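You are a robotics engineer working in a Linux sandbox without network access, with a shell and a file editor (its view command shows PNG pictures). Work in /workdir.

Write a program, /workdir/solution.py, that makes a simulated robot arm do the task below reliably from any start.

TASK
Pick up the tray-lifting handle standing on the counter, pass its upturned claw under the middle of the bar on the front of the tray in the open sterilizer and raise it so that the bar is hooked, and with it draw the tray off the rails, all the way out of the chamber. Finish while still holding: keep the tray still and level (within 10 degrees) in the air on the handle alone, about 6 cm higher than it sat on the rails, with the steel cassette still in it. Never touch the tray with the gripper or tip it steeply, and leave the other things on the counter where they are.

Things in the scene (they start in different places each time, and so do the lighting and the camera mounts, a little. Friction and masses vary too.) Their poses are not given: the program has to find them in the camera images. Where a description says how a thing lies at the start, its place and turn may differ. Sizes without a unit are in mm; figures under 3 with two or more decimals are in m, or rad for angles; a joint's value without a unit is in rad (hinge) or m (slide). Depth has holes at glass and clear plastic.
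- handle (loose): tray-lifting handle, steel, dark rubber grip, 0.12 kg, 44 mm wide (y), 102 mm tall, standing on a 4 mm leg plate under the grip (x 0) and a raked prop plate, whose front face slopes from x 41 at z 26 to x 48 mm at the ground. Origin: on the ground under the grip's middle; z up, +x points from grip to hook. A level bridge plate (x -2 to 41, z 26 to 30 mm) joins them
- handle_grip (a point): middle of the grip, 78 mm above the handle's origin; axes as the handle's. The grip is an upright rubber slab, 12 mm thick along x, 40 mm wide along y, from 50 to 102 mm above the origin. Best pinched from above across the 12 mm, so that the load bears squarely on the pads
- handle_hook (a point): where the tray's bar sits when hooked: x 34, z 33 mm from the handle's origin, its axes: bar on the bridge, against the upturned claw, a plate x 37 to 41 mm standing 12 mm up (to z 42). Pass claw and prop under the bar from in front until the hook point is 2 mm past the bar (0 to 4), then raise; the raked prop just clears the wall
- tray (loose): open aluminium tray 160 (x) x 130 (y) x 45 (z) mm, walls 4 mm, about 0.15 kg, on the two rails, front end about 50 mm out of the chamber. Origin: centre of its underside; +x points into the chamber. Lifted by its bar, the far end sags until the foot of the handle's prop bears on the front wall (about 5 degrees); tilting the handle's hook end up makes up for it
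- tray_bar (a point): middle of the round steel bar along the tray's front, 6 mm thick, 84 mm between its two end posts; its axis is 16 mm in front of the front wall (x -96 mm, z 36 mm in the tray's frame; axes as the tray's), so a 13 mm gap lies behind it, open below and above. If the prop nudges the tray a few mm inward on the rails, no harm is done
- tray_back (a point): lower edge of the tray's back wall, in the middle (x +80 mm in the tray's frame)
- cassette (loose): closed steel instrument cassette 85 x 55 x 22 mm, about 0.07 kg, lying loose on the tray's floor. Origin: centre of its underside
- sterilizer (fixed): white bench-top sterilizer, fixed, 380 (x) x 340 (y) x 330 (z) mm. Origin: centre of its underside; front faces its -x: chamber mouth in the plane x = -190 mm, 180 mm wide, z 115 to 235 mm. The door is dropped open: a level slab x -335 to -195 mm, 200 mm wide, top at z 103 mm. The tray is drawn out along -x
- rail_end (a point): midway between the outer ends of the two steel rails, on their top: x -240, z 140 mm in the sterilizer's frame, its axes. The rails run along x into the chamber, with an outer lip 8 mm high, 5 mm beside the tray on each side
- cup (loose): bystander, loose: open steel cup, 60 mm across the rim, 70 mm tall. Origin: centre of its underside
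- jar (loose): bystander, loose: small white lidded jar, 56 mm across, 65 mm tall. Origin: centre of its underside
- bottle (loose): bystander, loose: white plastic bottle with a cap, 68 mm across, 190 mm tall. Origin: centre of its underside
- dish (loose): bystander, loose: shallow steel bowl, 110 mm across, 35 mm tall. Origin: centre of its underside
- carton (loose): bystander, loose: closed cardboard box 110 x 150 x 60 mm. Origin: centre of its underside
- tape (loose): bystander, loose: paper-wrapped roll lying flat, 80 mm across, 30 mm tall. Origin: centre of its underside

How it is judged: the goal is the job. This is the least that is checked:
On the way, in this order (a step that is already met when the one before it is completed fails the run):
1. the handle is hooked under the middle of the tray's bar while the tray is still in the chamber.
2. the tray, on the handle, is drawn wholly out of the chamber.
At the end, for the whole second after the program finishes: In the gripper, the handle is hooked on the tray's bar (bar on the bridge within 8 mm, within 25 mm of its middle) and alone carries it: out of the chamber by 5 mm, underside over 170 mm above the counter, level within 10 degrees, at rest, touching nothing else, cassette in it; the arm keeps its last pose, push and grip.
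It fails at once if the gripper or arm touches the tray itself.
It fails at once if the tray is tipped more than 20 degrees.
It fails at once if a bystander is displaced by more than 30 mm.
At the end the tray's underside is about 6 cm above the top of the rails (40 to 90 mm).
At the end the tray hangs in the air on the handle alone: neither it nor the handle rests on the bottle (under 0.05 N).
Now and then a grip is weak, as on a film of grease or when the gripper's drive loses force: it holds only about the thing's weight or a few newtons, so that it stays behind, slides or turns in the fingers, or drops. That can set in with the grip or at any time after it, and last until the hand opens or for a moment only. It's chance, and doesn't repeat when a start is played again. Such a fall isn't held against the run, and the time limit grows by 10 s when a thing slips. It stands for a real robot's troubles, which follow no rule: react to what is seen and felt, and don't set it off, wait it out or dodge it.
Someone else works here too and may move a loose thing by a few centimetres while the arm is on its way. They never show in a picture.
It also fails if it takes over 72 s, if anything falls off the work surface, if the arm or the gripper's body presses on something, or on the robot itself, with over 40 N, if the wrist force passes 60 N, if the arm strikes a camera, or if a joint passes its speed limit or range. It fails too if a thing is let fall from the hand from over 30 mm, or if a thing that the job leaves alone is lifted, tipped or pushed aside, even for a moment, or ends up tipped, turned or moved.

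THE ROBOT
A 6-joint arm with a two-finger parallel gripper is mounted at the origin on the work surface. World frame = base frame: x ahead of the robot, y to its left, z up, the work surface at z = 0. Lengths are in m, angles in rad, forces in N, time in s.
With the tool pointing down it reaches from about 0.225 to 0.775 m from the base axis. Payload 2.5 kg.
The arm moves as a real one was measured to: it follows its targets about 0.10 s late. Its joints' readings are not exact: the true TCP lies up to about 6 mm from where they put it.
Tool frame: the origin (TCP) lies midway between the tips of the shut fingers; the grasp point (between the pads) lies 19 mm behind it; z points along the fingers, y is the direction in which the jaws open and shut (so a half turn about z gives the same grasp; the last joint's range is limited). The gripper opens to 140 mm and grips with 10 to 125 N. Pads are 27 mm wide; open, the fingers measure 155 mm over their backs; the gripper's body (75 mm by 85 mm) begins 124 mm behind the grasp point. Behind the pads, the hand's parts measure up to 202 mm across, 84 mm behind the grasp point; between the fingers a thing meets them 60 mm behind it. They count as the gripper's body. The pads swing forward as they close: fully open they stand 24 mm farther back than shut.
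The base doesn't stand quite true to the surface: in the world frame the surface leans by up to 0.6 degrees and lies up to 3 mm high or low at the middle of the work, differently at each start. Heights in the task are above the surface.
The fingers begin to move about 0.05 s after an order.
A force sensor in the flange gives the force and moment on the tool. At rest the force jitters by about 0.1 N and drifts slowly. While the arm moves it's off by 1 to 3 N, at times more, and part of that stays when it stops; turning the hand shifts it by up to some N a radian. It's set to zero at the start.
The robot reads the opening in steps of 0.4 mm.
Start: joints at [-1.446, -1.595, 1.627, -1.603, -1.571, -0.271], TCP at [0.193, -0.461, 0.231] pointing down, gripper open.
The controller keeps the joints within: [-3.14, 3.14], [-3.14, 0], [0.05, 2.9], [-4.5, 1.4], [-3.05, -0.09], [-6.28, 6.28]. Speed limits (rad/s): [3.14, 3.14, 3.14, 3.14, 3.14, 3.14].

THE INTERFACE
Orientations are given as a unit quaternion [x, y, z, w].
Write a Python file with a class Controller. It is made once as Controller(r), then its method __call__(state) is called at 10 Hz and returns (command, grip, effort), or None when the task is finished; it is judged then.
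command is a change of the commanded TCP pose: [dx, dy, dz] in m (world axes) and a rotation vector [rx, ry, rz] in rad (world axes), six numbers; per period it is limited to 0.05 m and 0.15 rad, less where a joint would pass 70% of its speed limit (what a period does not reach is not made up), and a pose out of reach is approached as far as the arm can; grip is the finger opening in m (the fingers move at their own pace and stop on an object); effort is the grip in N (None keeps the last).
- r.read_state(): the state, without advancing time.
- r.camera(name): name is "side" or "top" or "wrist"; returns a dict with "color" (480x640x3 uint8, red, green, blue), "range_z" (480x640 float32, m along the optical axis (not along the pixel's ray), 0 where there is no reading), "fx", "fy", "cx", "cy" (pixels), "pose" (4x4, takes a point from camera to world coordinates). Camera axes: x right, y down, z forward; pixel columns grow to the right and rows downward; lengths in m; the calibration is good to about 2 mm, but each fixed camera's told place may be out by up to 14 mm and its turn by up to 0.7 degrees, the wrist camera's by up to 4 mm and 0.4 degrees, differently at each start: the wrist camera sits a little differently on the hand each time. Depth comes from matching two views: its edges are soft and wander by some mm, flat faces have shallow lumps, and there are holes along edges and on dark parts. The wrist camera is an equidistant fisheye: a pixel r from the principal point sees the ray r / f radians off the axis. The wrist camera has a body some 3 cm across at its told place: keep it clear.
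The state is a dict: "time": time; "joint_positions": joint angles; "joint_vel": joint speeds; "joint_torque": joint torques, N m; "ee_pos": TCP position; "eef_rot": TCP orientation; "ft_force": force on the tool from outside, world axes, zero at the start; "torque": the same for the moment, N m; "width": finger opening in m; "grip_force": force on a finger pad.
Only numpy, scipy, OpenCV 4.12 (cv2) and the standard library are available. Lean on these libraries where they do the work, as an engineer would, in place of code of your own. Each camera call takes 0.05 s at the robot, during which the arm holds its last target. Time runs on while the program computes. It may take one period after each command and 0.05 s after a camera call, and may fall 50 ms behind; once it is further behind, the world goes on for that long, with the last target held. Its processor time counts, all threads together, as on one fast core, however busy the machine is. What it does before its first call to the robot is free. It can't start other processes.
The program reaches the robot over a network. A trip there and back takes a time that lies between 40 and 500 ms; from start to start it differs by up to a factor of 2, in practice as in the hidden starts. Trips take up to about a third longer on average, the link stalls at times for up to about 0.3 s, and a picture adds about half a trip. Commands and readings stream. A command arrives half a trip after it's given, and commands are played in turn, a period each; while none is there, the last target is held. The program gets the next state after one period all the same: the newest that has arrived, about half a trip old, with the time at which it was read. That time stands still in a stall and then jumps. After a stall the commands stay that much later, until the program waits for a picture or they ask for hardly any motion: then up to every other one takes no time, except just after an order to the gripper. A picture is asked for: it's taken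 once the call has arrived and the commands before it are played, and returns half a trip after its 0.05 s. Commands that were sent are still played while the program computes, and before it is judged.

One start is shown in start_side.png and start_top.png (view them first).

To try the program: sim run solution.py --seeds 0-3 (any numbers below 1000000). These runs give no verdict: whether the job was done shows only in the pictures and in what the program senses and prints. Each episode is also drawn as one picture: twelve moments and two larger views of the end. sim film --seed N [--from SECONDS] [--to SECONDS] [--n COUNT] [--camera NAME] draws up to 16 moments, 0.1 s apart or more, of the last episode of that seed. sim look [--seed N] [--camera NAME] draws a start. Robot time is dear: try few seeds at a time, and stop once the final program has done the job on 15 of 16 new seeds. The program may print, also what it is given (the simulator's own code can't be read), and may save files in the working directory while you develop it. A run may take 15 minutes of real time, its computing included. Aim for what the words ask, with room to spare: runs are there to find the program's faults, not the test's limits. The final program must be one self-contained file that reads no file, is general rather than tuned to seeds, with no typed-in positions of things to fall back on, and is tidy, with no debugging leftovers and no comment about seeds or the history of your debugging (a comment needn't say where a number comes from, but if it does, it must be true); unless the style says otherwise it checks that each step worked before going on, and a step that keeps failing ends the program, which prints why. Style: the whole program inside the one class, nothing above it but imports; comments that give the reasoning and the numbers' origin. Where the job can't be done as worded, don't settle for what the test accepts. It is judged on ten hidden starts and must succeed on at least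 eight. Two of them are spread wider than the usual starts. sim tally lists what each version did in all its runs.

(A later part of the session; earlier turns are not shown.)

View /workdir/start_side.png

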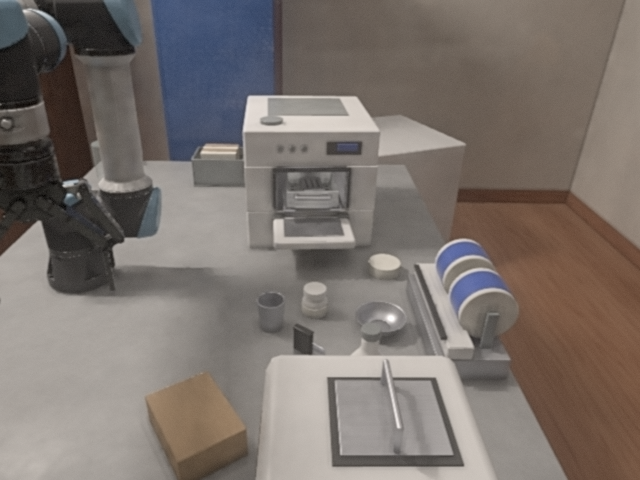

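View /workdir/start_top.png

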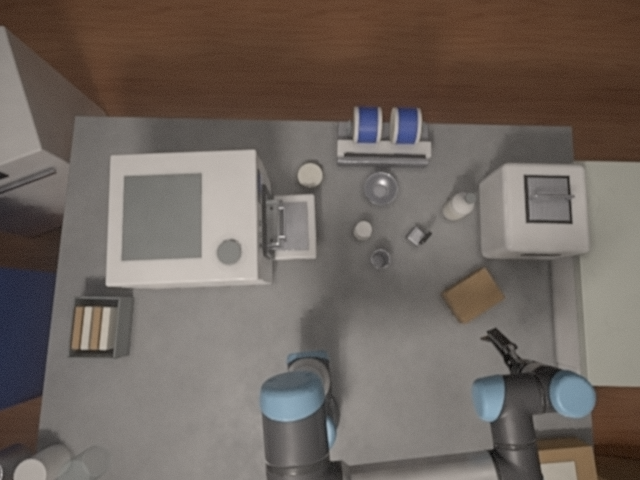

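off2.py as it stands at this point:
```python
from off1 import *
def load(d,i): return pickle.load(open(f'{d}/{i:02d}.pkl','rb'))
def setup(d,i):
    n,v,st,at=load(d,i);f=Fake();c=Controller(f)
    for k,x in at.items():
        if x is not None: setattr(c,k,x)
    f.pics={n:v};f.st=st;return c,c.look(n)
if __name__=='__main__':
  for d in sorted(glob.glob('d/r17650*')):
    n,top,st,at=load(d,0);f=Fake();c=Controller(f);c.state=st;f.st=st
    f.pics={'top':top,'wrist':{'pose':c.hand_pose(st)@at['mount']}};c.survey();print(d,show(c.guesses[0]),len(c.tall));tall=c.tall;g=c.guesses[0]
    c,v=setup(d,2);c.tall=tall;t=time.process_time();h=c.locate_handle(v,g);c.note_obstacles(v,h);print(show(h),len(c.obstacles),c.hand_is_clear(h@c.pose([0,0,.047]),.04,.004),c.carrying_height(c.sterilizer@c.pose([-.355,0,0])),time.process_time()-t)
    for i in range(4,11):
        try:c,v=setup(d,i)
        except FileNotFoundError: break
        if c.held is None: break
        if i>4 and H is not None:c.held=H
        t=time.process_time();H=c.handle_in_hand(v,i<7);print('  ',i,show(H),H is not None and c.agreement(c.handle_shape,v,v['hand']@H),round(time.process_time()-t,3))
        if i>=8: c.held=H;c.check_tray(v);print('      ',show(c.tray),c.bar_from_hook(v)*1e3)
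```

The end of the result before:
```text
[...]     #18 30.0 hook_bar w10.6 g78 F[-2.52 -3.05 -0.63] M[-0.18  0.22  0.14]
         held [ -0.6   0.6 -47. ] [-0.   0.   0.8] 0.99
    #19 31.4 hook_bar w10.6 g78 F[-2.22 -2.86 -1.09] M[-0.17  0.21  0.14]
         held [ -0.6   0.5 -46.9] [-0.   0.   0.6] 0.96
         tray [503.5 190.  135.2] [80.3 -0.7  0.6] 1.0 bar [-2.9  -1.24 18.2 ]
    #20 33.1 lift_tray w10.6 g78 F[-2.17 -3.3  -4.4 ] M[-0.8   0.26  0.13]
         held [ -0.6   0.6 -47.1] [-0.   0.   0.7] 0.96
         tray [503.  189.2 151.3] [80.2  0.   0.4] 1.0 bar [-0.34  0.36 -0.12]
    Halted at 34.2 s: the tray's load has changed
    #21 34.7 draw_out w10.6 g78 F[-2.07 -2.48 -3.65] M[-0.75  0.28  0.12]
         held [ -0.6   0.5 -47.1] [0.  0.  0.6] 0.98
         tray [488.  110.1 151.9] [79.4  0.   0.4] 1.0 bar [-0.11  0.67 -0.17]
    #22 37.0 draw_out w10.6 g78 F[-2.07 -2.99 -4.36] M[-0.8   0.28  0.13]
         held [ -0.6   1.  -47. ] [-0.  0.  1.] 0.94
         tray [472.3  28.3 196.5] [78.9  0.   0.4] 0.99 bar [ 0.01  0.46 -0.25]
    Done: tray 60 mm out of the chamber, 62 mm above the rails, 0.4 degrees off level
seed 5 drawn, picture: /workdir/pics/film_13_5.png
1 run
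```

```bash
cd /workdir; python3 - <<'E'
from off2 import *
for s in log('d/r18535_14023'):
    if 33<s['time']<34.8: print(round(s['time'],2),s['ee_pos'].round(3),s['torque'].round(2),s['ft_force'].round(1),round(s['grip_force']))
cv2.imwrite('m.png',np.hstack([load('d/r18474_12799',i)[1]['color'][...,::-1] for i in (6,9,10)]))
E
```

View /workdir/m.png

```text
33.28 [0.482 0.061 0.199] [-0.76  0.26  0.13] [-1.8 -3.  -4.3] 78
33.38 [0.482 0.06  0.199] [-0.74  0.26  0.14] [-2.2 -3.1 -4. ] 78
33.48 [0.481 0.058 0.199] [-0.72  0.25  0.14] [-2.  -2.7 -4. ] 78
33.58 [0.48  0.055 0.199] [-0.7   0.28  0.14] [-2.3 -2.6 -3.7] 78
33.67 [0.479 0.049 0.199] [-0.72  0.26  0.14] [-2.1 -3.  -3.8] 78
33.77 [0.478 0.042 0.199] [-0.71  0.25  0.12] [-1.6 -3.2 -3.7] 78
33.87 [0.476 0.034 0.199] [-0.73  0.27  0.12] [-2.3 -2.9 -3.5] 78
33.94 [0.474 0.026 0.199] [-0.7   0.28  0.13] [-2.2 -3.  -3.2] 78
34.08 [0.471 0.012 0.199] [-0.93  0.33  0.1 ] [-2.5 -3.5 -3.6] 78
34.18 [0.47  0.005 0.199] [-0.45  0.22  0.12] [-1.9 -1.3 -3.2] 78
34.27 [ 0.468 -0.004  0.199] [-0.67  0.28  0.13] [-1.9 -1.8 -3.9] 78
34.37 [ 0.466 -0.014  0.199] [-1.18  0.36  0.13] [-3.2 -4.8 -4. ] 78
34.47 [ 0.465 -0.018  0.199] [-0.84  0.28  0.12] [-2.3 -3.2 -3.9] 78
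```

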